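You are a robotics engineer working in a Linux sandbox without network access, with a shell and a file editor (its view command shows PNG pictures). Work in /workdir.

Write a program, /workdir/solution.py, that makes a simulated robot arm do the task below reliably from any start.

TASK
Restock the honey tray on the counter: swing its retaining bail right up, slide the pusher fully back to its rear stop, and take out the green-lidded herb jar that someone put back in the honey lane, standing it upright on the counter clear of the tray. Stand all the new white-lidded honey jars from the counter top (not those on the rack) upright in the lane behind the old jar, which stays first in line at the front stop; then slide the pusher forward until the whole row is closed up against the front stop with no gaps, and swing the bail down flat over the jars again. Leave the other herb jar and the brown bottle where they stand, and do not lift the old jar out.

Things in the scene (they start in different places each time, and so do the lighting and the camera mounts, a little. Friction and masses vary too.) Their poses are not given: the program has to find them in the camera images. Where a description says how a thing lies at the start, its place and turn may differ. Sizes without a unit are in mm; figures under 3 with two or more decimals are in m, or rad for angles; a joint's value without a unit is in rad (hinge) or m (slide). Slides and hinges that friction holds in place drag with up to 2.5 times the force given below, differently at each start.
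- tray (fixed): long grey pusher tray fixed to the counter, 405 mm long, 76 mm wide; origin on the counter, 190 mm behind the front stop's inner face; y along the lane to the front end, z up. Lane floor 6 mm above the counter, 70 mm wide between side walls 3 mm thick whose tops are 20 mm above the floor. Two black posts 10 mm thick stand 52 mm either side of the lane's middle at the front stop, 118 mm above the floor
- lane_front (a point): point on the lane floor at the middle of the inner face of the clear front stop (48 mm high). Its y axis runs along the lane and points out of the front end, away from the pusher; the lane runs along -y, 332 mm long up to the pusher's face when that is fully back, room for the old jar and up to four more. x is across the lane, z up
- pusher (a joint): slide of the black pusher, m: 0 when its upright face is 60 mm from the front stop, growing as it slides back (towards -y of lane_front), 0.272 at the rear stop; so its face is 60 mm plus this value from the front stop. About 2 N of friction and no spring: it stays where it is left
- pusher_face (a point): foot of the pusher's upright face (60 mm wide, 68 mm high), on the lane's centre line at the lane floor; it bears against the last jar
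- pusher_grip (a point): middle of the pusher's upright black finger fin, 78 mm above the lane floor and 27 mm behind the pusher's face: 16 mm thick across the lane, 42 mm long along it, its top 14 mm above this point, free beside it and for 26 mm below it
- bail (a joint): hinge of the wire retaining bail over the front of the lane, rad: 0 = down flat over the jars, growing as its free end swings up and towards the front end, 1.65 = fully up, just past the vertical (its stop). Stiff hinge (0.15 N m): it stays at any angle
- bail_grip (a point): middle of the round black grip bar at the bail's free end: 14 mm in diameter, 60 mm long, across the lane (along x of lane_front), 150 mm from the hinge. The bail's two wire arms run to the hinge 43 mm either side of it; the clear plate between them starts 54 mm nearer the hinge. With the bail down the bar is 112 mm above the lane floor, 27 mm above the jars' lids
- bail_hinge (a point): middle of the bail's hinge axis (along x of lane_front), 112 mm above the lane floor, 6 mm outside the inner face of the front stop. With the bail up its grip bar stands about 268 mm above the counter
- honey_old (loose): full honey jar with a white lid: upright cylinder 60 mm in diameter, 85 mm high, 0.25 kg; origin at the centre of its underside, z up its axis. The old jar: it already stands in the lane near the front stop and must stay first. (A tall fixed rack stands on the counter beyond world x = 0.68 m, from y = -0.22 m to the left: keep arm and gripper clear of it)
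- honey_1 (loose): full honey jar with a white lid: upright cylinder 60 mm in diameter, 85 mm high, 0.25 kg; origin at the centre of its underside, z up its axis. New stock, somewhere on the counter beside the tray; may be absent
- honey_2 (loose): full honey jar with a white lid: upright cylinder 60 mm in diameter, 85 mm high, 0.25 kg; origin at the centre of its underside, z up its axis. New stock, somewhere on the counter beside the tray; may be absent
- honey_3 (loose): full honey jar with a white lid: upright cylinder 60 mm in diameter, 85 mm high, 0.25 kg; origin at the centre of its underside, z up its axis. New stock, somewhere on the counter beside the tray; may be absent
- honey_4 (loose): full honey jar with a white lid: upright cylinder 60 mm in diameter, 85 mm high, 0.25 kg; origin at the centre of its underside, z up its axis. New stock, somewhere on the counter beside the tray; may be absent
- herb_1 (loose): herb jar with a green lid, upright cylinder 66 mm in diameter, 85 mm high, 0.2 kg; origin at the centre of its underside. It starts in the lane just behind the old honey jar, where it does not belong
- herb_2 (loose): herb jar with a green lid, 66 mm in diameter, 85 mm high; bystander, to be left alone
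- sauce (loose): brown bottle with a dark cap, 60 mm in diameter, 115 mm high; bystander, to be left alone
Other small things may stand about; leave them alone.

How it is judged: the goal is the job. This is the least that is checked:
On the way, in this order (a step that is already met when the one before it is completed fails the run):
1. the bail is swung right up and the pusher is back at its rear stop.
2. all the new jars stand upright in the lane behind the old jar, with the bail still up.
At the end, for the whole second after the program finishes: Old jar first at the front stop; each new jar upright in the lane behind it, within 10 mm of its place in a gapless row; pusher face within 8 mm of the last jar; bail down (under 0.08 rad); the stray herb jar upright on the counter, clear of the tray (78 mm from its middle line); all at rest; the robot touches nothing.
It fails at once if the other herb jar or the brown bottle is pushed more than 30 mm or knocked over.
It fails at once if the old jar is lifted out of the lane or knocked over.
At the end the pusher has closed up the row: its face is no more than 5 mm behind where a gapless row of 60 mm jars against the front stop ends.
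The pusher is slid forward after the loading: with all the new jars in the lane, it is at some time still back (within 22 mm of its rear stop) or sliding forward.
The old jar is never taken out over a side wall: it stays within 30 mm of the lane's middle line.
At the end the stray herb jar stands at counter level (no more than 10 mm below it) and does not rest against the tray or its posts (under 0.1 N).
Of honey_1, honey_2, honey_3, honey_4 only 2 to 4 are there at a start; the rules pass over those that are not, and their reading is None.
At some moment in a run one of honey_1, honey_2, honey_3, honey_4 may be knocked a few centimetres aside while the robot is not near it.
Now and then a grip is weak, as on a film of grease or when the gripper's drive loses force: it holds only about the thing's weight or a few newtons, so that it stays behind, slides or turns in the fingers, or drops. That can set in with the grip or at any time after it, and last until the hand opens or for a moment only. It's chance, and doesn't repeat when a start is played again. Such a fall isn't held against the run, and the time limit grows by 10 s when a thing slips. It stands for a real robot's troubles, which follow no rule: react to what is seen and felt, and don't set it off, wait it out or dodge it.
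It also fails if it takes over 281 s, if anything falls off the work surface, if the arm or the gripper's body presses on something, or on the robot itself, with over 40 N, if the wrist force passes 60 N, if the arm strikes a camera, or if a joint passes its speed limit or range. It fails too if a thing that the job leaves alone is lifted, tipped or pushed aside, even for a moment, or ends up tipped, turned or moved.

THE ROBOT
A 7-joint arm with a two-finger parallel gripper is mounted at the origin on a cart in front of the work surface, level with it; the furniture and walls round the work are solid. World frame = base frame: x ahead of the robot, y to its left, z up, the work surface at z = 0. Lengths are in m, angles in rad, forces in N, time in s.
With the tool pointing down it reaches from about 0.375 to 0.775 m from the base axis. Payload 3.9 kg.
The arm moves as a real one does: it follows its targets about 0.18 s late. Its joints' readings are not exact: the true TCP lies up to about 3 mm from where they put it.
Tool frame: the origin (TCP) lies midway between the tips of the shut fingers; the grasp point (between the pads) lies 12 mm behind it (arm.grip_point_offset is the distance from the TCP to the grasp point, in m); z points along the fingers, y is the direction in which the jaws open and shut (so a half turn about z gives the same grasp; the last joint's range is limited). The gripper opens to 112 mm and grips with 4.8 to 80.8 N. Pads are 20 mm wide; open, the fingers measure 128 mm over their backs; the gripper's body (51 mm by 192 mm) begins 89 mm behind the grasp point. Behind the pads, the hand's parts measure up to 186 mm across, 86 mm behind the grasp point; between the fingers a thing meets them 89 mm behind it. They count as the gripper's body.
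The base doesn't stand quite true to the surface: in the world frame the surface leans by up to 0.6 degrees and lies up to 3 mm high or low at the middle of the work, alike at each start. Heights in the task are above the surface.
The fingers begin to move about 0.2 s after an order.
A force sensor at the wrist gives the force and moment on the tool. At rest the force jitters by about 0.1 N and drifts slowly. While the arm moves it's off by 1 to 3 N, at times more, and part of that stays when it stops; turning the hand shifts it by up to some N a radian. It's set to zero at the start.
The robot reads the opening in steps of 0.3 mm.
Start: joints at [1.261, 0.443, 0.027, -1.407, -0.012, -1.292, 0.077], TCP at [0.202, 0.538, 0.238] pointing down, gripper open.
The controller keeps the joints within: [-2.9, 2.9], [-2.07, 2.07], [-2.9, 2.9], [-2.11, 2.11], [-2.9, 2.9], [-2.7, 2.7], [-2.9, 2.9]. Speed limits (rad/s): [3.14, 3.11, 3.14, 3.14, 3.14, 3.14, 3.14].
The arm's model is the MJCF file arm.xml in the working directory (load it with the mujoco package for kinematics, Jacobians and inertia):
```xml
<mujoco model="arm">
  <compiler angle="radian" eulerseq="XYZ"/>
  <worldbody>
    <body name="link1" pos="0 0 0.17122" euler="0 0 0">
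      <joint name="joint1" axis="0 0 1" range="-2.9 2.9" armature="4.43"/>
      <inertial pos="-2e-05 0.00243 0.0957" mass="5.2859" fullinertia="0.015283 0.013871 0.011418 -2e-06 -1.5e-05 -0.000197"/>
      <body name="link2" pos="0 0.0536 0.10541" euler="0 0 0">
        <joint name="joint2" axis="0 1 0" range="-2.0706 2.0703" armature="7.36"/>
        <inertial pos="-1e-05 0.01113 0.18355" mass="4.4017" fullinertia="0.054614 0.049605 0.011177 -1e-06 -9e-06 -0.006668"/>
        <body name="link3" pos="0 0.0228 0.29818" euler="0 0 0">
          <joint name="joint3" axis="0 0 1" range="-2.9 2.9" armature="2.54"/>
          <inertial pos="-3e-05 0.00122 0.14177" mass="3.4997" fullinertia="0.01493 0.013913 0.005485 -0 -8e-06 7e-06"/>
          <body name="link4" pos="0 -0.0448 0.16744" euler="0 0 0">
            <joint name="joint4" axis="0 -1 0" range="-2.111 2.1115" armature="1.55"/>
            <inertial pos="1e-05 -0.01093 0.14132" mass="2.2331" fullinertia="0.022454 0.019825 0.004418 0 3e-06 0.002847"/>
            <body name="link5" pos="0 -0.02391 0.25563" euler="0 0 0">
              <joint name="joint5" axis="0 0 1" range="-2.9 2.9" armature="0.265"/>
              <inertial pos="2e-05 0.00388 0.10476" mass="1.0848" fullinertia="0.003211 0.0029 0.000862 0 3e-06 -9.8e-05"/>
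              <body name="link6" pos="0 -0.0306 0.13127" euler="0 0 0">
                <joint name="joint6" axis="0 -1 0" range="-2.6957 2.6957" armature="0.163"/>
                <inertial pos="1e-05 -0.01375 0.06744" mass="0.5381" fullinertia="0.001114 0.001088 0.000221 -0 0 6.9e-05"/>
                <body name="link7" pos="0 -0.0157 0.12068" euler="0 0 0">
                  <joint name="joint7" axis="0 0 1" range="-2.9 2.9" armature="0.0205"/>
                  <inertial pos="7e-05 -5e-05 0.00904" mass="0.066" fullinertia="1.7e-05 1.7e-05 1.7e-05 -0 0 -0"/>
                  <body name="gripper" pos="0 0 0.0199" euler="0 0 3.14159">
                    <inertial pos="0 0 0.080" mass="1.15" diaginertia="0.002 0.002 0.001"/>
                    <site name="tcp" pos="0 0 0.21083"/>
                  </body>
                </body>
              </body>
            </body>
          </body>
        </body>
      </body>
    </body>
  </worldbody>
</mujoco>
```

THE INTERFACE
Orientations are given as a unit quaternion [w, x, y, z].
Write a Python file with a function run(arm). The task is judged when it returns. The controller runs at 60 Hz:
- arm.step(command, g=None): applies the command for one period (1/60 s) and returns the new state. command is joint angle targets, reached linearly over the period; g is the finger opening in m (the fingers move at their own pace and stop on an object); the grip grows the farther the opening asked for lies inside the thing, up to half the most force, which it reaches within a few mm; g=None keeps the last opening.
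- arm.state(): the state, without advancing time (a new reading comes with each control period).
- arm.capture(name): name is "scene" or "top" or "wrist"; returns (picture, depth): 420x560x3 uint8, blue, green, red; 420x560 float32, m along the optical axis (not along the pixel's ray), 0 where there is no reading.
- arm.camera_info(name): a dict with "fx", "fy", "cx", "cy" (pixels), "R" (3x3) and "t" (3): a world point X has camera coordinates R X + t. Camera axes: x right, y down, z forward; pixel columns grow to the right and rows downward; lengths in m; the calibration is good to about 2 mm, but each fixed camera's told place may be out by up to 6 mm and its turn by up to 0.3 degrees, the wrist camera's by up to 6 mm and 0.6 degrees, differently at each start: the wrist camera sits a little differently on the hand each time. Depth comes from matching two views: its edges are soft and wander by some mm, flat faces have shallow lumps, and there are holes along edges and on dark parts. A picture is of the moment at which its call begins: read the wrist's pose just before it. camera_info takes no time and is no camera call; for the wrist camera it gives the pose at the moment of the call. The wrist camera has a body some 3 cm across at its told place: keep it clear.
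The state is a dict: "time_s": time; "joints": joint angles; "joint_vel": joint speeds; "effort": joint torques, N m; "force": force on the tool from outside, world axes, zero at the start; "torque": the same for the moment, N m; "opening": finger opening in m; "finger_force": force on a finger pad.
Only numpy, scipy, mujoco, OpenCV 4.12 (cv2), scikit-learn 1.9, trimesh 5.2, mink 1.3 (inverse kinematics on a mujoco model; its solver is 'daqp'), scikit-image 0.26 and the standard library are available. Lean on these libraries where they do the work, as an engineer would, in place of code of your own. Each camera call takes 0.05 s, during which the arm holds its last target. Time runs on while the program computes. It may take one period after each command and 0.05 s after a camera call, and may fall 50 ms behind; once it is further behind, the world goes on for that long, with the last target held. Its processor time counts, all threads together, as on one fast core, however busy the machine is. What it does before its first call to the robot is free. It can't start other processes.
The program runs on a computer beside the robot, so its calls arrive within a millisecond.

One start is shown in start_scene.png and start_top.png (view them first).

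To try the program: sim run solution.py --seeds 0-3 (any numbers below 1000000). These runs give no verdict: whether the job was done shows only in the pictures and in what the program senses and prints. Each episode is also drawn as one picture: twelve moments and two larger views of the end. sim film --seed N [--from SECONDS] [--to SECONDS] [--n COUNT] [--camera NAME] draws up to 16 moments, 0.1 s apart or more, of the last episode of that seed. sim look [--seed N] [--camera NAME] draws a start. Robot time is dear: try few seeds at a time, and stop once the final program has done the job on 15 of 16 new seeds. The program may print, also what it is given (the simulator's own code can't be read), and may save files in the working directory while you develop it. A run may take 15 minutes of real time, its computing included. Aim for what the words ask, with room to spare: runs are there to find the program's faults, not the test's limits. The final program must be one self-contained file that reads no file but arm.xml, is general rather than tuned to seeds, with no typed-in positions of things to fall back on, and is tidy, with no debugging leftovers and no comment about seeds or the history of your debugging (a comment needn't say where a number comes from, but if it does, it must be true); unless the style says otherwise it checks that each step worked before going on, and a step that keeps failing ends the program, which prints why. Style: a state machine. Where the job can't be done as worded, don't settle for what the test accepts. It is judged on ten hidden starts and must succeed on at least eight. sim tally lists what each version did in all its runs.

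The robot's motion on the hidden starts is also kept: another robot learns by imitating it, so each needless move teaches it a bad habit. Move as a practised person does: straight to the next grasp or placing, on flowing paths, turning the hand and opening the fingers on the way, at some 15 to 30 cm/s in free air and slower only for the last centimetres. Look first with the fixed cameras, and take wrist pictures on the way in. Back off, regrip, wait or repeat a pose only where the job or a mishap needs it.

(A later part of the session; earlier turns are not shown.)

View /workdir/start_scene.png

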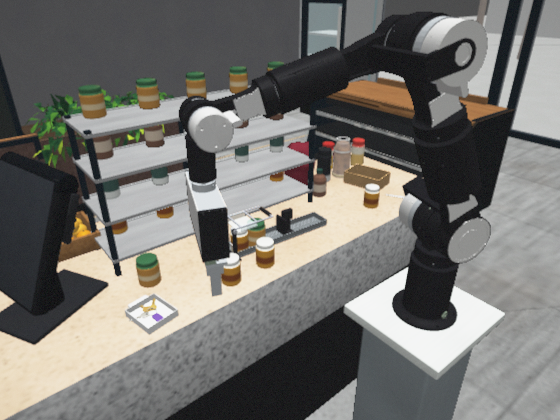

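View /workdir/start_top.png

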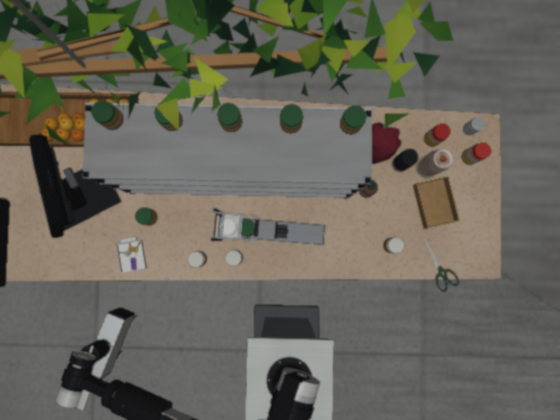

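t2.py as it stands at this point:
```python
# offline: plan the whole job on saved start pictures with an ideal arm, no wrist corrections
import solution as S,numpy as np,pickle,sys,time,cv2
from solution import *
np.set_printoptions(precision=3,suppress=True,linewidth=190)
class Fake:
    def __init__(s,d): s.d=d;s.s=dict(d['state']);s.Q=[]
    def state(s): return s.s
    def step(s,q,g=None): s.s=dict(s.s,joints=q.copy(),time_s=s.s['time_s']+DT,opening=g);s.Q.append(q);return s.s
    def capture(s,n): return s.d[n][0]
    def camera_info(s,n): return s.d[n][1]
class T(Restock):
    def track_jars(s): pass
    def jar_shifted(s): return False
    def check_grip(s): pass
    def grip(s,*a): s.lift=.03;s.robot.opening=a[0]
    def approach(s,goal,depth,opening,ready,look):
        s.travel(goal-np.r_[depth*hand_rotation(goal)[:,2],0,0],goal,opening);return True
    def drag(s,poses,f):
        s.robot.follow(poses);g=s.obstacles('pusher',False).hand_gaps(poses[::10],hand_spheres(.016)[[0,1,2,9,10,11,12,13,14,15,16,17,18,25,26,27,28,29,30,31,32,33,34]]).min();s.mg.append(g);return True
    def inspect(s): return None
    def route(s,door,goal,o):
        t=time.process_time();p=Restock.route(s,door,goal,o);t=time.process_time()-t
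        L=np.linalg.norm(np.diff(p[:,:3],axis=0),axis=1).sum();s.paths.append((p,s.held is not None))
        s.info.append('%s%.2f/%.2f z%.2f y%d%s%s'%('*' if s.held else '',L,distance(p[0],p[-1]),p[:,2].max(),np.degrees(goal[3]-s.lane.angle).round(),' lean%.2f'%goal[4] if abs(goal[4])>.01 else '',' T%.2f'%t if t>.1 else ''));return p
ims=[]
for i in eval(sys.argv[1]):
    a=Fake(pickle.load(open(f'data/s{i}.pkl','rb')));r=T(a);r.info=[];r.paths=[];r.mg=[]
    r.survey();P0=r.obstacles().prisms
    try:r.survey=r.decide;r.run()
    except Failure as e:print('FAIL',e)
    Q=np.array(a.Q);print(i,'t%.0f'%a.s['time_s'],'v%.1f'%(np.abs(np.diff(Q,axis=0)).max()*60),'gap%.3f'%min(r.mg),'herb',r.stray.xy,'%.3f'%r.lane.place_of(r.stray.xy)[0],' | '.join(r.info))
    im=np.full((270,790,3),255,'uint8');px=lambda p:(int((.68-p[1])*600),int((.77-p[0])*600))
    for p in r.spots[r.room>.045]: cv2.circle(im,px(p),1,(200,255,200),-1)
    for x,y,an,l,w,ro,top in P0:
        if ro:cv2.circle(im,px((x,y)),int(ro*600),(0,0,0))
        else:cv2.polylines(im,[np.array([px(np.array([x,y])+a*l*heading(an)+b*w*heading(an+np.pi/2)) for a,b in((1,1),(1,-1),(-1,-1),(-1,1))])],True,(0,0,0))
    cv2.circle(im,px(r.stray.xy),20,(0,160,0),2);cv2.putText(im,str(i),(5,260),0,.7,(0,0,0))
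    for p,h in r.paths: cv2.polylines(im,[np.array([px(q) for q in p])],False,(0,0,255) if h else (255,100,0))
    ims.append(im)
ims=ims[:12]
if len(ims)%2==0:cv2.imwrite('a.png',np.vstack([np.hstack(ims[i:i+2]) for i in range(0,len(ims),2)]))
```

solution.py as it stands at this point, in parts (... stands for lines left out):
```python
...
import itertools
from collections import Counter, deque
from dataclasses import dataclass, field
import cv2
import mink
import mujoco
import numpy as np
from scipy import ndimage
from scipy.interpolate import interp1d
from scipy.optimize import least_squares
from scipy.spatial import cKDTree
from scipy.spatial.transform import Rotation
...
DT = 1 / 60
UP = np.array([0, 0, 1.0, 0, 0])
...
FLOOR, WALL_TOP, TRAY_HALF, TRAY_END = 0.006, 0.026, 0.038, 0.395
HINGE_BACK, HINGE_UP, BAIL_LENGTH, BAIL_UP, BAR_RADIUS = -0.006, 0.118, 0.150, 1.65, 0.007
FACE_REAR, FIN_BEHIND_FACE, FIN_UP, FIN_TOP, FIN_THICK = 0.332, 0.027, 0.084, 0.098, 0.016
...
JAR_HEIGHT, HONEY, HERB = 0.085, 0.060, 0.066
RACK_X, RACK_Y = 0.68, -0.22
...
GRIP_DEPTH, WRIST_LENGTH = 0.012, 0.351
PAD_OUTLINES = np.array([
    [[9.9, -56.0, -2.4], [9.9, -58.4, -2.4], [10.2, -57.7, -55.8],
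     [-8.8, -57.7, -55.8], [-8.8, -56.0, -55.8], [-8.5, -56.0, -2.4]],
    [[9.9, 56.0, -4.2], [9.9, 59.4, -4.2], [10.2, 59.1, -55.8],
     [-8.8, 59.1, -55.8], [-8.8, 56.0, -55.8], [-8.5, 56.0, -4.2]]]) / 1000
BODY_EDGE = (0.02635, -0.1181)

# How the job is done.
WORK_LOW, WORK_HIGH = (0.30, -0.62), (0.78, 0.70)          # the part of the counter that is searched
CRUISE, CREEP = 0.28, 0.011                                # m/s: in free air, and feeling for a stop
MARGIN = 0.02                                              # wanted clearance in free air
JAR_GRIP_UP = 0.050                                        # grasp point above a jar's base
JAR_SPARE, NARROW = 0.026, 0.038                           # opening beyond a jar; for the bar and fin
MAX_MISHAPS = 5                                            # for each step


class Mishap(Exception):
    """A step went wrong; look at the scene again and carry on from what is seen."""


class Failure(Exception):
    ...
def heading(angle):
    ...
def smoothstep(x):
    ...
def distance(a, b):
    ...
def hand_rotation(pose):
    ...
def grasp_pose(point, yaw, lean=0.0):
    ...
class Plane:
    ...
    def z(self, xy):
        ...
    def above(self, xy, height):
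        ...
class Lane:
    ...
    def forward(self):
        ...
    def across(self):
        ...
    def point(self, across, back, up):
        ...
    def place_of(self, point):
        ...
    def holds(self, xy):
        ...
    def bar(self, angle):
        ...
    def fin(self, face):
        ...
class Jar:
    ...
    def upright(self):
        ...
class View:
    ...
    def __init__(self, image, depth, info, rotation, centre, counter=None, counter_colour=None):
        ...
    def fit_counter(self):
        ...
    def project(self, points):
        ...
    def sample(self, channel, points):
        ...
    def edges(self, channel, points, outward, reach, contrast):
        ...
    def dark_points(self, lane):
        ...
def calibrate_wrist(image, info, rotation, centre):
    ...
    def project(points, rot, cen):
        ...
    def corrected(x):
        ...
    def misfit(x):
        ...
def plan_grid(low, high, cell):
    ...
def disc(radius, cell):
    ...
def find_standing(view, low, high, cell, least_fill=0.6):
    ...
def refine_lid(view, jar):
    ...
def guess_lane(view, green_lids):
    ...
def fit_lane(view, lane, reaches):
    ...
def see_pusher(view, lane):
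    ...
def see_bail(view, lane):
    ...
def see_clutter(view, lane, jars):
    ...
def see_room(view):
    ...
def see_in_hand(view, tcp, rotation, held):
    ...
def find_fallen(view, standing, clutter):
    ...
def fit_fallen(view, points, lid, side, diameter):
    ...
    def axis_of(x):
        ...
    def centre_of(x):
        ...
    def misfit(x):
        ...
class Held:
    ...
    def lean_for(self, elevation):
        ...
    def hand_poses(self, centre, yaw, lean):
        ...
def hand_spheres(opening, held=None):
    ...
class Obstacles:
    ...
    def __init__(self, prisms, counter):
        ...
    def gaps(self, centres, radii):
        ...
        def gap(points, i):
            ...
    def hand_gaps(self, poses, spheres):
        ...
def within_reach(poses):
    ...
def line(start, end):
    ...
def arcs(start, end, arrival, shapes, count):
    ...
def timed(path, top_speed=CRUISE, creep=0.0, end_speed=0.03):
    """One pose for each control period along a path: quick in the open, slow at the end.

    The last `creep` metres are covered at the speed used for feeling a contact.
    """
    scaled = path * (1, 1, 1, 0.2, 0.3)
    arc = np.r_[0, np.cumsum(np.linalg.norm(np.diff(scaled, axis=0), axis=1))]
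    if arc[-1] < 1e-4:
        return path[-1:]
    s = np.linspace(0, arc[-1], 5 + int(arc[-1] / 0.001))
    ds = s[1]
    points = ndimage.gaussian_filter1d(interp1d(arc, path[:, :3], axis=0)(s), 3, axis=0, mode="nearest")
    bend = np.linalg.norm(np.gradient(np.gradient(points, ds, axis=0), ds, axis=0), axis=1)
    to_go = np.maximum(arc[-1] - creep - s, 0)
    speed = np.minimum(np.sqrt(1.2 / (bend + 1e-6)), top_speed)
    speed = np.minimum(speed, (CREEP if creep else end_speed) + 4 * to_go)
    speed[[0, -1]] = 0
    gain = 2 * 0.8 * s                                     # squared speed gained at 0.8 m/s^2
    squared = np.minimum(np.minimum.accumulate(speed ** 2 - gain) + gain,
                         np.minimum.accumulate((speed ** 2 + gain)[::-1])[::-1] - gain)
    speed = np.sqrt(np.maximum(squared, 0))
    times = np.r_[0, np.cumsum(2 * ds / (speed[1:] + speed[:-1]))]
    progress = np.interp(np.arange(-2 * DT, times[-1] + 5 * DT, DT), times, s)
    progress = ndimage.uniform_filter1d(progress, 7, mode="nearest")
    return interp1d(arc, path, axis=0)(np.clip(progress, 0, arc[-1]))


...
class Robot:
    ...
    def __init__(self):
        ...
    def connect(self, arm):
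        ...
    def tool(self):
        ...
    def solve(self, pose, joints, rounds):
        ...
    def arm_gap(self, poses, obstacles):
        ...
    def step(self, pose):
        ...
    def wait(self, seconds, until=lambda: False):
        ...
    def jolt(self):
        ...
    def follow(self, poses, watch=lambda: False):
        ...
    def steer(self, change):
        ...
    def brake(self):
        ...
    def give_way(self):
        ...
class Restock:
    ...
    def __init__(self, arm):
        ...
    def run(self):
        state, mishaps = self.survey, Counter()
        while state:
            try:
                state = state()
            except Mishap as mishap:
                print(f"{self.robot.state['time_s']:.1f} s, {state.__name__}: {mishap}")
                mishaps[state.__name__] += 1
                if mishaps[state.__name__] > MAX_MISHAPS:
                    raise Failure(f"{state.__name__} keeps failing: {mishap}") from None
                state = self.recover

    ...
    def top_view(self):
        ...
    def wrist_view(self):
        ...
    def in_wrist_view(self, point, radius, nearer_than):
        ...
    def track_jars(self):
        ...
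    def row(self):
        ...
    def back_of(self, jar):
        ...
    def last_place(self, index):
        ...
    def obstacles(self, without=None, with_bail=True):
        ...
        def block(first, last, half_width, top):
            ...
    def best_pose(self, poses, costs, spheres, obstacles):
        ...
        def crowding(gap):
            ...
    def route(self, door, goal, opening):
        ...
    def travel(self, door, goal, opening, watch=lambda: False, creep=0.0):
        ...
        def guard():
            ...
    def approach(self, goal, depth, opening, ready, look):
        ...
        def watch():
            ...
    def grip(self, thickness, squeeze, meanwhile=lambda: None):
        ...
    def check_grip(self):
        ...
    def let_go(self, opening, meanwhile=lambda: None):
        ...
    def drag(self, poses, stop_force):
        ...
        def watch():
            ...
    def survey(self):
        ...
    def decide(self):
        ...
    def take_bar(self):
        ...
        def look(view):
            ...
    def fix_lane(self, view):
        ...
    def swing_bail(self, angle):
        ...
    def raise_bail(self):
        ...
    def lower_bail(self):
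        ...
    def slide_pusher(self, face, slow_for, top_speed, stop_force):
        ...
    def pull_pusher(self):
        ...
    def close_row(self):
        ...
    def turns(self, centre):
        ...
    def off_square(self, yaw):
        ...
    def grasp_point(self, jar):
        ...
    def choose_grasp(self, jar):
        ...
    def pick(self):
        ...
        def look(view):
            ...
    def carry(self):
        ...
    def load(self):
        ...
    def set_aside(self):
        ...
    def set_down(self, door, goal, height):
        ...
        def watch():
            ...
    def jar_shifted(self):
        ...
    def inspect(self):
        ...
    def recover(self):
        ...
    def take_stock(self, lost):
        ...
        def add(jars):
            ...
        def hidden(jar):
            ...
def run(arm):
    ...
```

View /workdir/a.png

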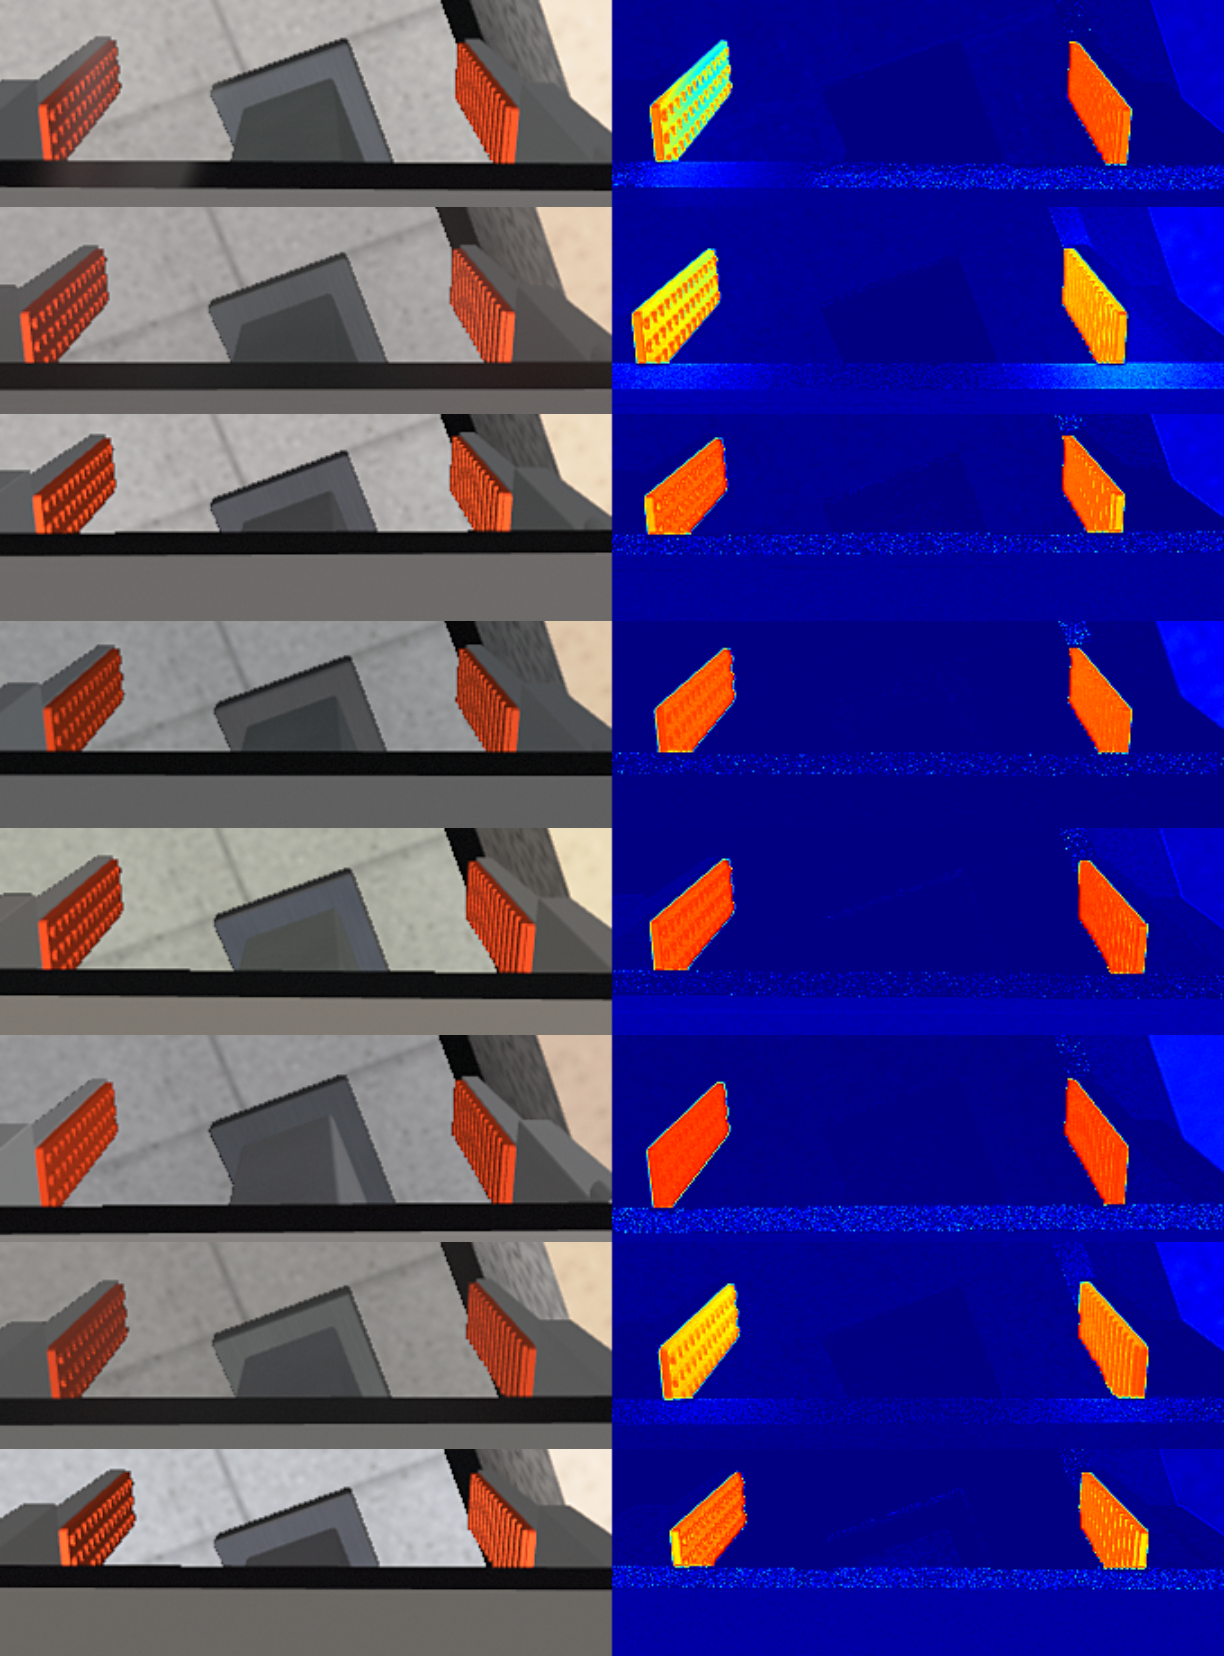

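```bash
cd /workdir; python3 - <<'E'
s=open('solution.py').read()
s=s.replace('''    scaled = path * (1, 1, 1, 0.2, 0.3)
    arc = np.r_[0, np.cumsum(np.linalg.norm(np.diff(scaled, axis=0), axis=1))]
    if arc[-1] < 1e-4:
        return path[-1:]
''','''    pieces = np.linalg.norm(np.diff(path * (1, 1, 1, 0.2, 0.3), axis=0), axis=1)
    if pieces.sum() < 1e-4:
        return path[-1:]
    path, arc = path[np.r_[True, pieces > 1e-9]], np.r_[0, np.cumsum(pieces[pieces > 1e-9])]
''')
open('solution.py','w').write(s)
E
wc solution.py; python3 t2.py "[0,2,3,9,13,17,22,25,16,24,30,14]"
```

View /workdir/a.png

```text
 1436  8158 70408 solution.py
Still running in the background as job /tmp/bash_jobs.1000/96075e4ab58f (pid 1649).
```

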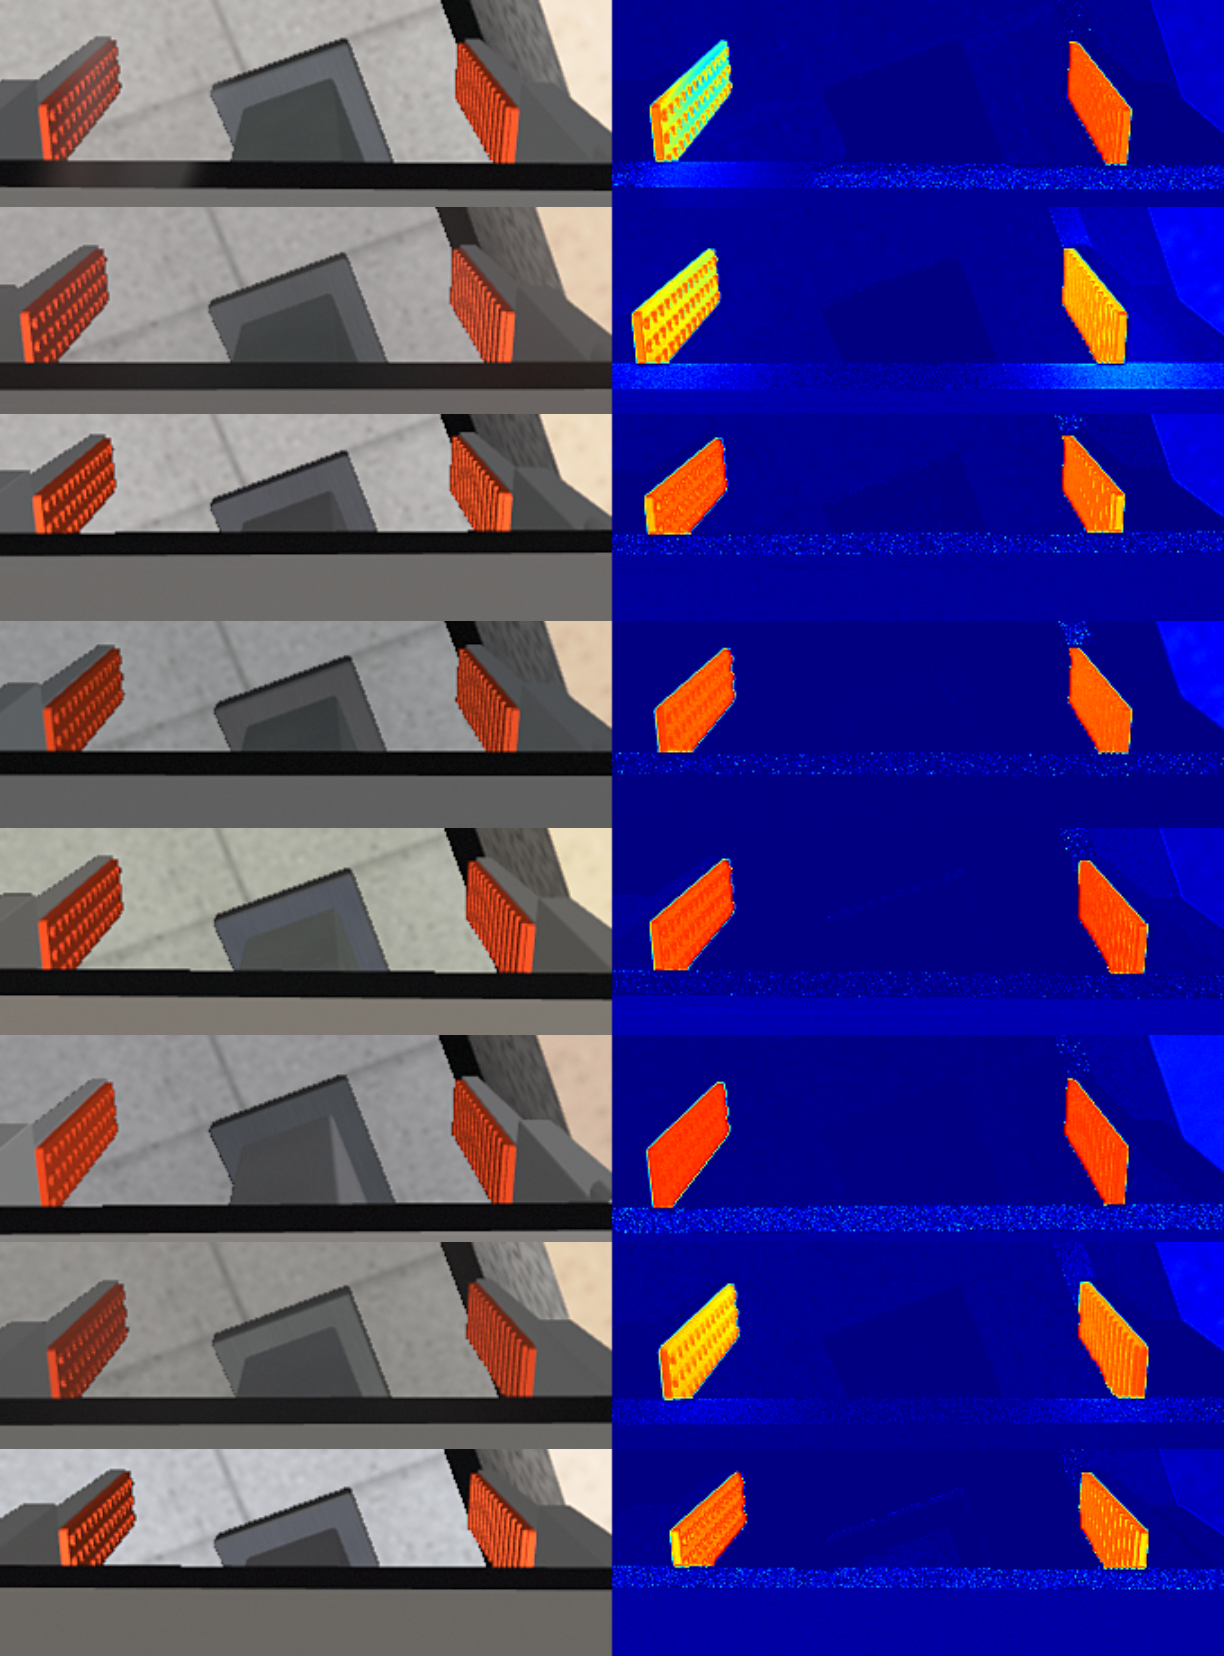

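```bash
cd /workdir; kill -- -$(cat /tmp/bash_jobs.1000/96075e4ab58f/pid); rm a.png; python3 - <<'E'
s=open('solution.py').read()
s=s.replace('''        state, mishaps = self.survey, Counter()
        while state:
            try:''','''        state, mishaps, visits = self.survey, Counter(), Counter()
        while state:
            visits[state.__name__] += 1
            if state != self.decide and visits[state.__name__] > MAX_VISITS:
                raise Failure(f"{state.__name__} makes no headway")
            try:''')
s=s.replace("MAX_MISHAPS = 5                                            # for each step","MAX_MISHAPS, MAX_VISITS = 5, 24                            # for each state")
open('solution.py','w').write(s)
E
sed -i 's/r.survey=r.decide;r.run()/r.survey=r.decide;r.run()/' t2.py; timeout 100 python3 -u t2.py "[0]" | cut -c1-900; grep -n "^def \|^class " solution.py | head -60
```

```text
0 t51 v1.1 gap0.025 herb [0.435 0.07 ] -0.113 0.65/0.58 z0.24 y-90 lean0.10 | 0.39/0.23 z0.30 y-180 | 0.40/0.26 z0.15 y-180 | *0.23/0.13 z0.10 y-180 | 0.33/0.15 z0.15 y-200 | *0.35/0.14 z0.15 y-180 | 0.70/0.37 z0.23 y-180 T0.15 | *0.66/0.43 z0.16 y-180 T0.11 | 0.51/0.32 z0.16 y-180 | *0.38/0.26 z0.10 y-180 | 0.52/0.31 z0.16 y-210 lean-0.25 | *0.66/0.26 z0.33 y-180 lean-0.25 T0.39 | 0.20/0.08 z0.13 y-180 | 0.51/0.33 z0.33 y-90 lean0.10
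58:class Mishap(Exception):
62:class Failure(Exception):
66:def heading(angle):
70:def smoothstep(x):
75:def distance(a, b):
80:def hand_rotation(pose):
87:def grasp_pose(point, yaw, lean=0.0):
95:class Plane:
109:class Lane:
146:class Jar:
160:class View:
221:def calibrate_wrist(image, info, rotation, centre):
272:def plan_grid(low, high, cell):
277:def disc(radius, cell):
282:def find_standing(view, low, high, cell, least_fill=0.6):
305:def refine_lid(view, jar):
317:def guess_lane(view, green_lids):
347:def fit_lane(view, lane, reaches):
380:def see_pusher(view, lane):
394:def see_bail(view, lane):
405:def see_clutter(view, lane, jars):
424:def see_room(view):
435:def see_in_hand(view, tcp, rotation, held):
453:def find_fallen(view, standing, clutter):
485:def fit_fallen(view, points, lid, side, diameter):
509:class Held:
527:def hand_spheres(opening, held=None):
545:class Obstacles:
581:def within_reach(poses):
588:def line(start, end):
592:def arcs(start, end, arrival, shapes, count):
609:def timed(path, top_speed=CRUISE, creep=0.0, end_speed=0.03):
638:class Robot:
743:class Restock:
1435:def run(arm):
```

```bash
cd /workdir; timeout 200 python3 -u t2.py "[0,2,3,9,13,17,22,25,16,24,30,14]" 2>&1| cut -c1-700
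```

```text
0 t51 v1.1 gap0.025 herb [0.435 0.07 ] -0.113 0.65/0.58 z0.24 y-90 lean0.10 | 0.39/0.23 z0.30 y-180 | 0.40/0.26 z0.15 y-180 | *0.23/0.13 z0.10 y-180 | 0.33/0.15 z0.15 y-200 | *0.35/0.14 z0.15 y-180 | 0.70/0.37 z0.23 y-180 T0.16 | *0.66/0.43 z0.16 y-180 T0.11 | 0.51/0.32 z0.16 y-180 | *0.38/0.26 z0.10 y-180 | 0.52/0.31 z0.16 y-210 lean-0.25 | *0.66/0.26 z0.33 y-180 lean-0.25 T0.40 | 0.20/0.08 z0.13 y-180 | 0.51/0.33 z0.33 y-90 lean0.10
2 t47 v1.5 gap0.035 herb [0.45  0.415] -0.137 0.65/0.58 z0.24 y-90 | 0.41/0.25 z0.30 y-180 | 0.40/0.26 z0.15 y-180 | *0.80/0.34 z0.34 y-180 T0.46 | 0.32/0.11 z0.16 y-180 | *0.63/0.30 z0.22 y-180 T0.31 | 0.66/0.32 z0.23 y-200 T0.13 | *0.48/0.26 z0.18 y-180 T0.11 | 0.51/0.33 z0.16 y-180 | *0.44/0.27 z0.17 y-180 | 0.22/0.11 z0.13 y-180 | 0.46/0.27 z0.33 y-90
3 t55 v1.4 gap0.040 herb [ 0.555 -0.005] 0.117 0.66/0.59 z0.24 y-90 | 0.41/0.25 z0.30 y-180 | 0.40/0.26 z0.15 y-180 | *0.24/0.12 z0.10 y-180 | 0.55/0.27 z0.20 y-210 lean-0.25 | *0.44/0.37 z0.10 y-180 lean-0.25 | 0.65/0.22 z0.31 y-160 T0.20 | *0.74/0.29 z0.32 y-180 T0.30 | 0.77/0.38 z0.31 y-180 T0.18 | *0.85/0.44 z0.30 y-180 T0.26 | 0.52/0.33 z0.16 y-180 | *0.69/0.27 z0.33 y-180 T0.39 | 0.17/0.07 z0.12 y-180 | 0.51/0.33 z0.33 y-90
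9 t49 v2.4 gap0.019 herb [ 0.45 -0.17] -0.108 0.70/0.63 z0.24 y-90 | 0.39/0.22 z0.30 y-180 | 0.41/0.26 z0.15 y-180 | *0.32/0.23 z0.11 y-180 | 0.46/0.24 z0.16 y-180 lean-0.25 | *0.59/0.35 z0.18 y-180 lean-0.25 T0.27 | 0.65/0.21 z0.25 y-180 lean0.25 T0.20 | *0.69/0.28 z0.23 y-180 lean0.25 T0.31 | 0.80/0.47 z0.24 y-180 T0.17 | *0.81/0.53 z0.19 y-180 T0.18 | 0.22/0.11 z0.13 y-180 | 0.46/0.27 z0.33 y-90
FAIL pick makes no headway
13 t100 v1.0 gap0.008 herb [ 0.465 -0.02 ] -0.113 0.71/0.65 z0.24 y-90 lean0.20 | 0.41/0.24 z0.30 y-180 | 0.38/0.26 z0.15 y-210 lean-0.25 | *0.23/0.13 z0.11 y-210 lean-0.25 | 0.56/0.22 z0.25 y-150 T0.10 | *0.19/0.11 z0.09 y-150 | 0.18/0.00 z0.12 y-170 | *0.06/0.00 z0.06 y-170 | 0.18/0.00 z0.12 y-170 | *0.06/0.00 z0.06 y-170 | 0.18/0.00 z0.12 y-170 | *0.06/0.00 z0.06 y-170 | 0.18/0.00 z0.12 y-170 | *0.06/0.00 z0.06 y-170 | 0.18/0.00 z0.12 y-170 | *0.06/0.00 z0.06 y-170 | 0.18/0.00 z0.12 y-170 | *0.06/0.00 z0.06 y-170 | 0.18/0.00 z0.12 y-170 | *0.06/0.00 z0.06 y-170 | 0.18/0.00 z0.12 y-170 | *0.06/0.00 z0.06 y-170 | 0.18/0.00 z0.12 y-170 | *0.06/0.00 z0.06 y-170 | 0.18/0.00 z0.12 y-170 | *0.06
17 t55 v1.2 gap0.040 herb [0.435 0.22 ] -0.112 0.71/0.64 z0.24 y-90 | 0.40/0.23 z0.30 y-180 | 0.40/0.26 z0.15 y-180 | *0.71/0.22 z0.32 y-180 T0.39 | 0.32/0.13 z0.15 y-180 | *0.74/0.23 z0.32 y-180 T0.33 | 0.54/0.36 z0.16 y-180 | *0.41/0.30 z0.10 y-180 | 0.52/0.30 z0.16 y-200 lean-0.25 | *0.43/0.25 z0.17 y-180 lean-0.25 | 0.77/0.50 z0.23 y-180 T0.13 | *0.96/0.56 z0.34 y-180 T0.31 | 0.17/0.07 z0.12 y-180 | 0.51/0.33 z0.33 y-90
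22 t56 v2.2 gap0.040 herb [0.585 0.01 ] 0.127 0.65/0.58 z0.24 y-90 | 0.38/0.19 z0.30 y-180 | 0.40/0.26 z0.15 y-180 | *0.24/0.14 z0.11 y-130 | 0.66/0.30 z0.23 y-180 lean-0.25 T0.15 | *0.57/0.40 z0.16 y-180 lean-0.25 T0.11 | 0.68/0.25 z0.31 y-180 T0.18 | *0.71/0.32 z0.22 y-180 T0.26 | 0.51/0.33 z0.16 y-180 | *0.39/0.26 z0.10 y-180 | 0.84/0.46 z0.31 y-180 T0.19 | *1.10/0.52 z0.38 y-180 T0.37 | 0.17/0.07 z0.12 y-180 | 0.51/0.33 z0.33 y-90
25 t40 v0.9 gap0.040 herb [ 0.555 -0.11 ] 0.114 0.78/0.71 z0.24 y-90 | 0.37/0.19 z0.30 y-180 | 0.40/0.26 z0.15 y-180 | *0.23/0.11 z0.10 y-180 | 0.34/0.16 z0.15 y-180 | *0.28/0.20 z0.10 y-180 | 0.67/0.30 z0.24 y-180 T0.14 | *0.69/0.37 z0.22 y-180 T0.17 | 0.30/0.18 z0.14 y-180 | 0.42/0.21 z0.33 y-90
16 t54 v1.2 gap0.040 herb [0.585 0.055] 0.119 0.64/0.57 z0.24 y-90 | 0.39/0.22 z0.30 y-180 | 0.40/0.26 z0.15 y-180 | *0.24/0.12 z0.10 y-230 | 0.82/0.28 z0.35 y-200 T0.11 | *0.70/0.21 z0.32 y-180 T0.25 | 0.66/0.32 z0.23 y-180 T0.16 | *0.70/0.38 z0.22 y-180 T0.19 | 0.45/0.30 z0.14 y-180 | *0.40/0.24 z0.13 y-180 | 0.49/0.31 z0.16 y-180 | *0.68/0.25 z0.33 y-180 T0.35 | 0.17/0.07 z0.12 y-180 | 0.51/0.33 z0.33 y-90
24 t41 v1.3 gap0.040 herb [0.57 0.01] 0.114 0.64/0.57 z0.24 y-90 | 0.39/0.21 z0.30 y-180 | 0.40/0.26 z0.15 y-180 | *0.22/0.12 z0.10 y-140 | 0.69/0.28 z0.30 y0 T0.17 | *0.70/0.21 z0.27 y0 T0.32 | 0.53/0.34 z0.16 y0 | *0.40/0.28 z0.10 y0 | 0.30/0.18 z0.14 y0 | 0.42/0.21 z0.33 y-90
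30 t54 v0.9 gap0.040 herb [ 0.42 -0.02] -0.108 0.73/0.66 z0.24 y-90 | 0.41/0.25 z0.30 y-180 | 0.40/0.26 z0.15 y-180 | *0.22/0.11 z0.10 y-180 | 0.38/0.21 z0.15 y-180 | *0.32/0.26 z0.10 y-180 | 0.64/0.29 z0.23 y-180 T0.16 | *0.68/0.35 z0.22 y-180 T0.19 | 0.53/0.37 z0.15 y-180 | *0.47/0.31 z0.15 y-180 | 0.93/0.58 z0.23 y-180 T0.19 | *1.04/0.65 z0.33 y-180 T0.37 | 0.17/0.07 z0.12 y-180 | 0.51/0.33 z0.33 y-90
14 t56 v1.2 gap0.040 herb [0.585 0.04 ] 0.124 0.71/0.64 z0.24 y-90 | 0.39/0.21 z0.30 y-180 | 0.40/0.25 z0.15 y-180 | *0.25/0.13 z0.10 y-130 | 0.77/0.30 z0.31 y-170 T0.21 | *0.78/0.31 z0.24 y-180 T0.27 | 0.55/0.37 z0.16 y-180 | *0.39/0.31 z0.10 y-180 | 0.48/0.32 z0.15 y-180 | *0.42/0.26 z0.13 y-180 | 0.92/0.57 z0.23 y-180 T0.17 | *1.03/0.63 z0.34 y-180 T0.33 | 0.17/0.07 z0.12 y-180 | 0.51/0.33 z0.33 y-90
```

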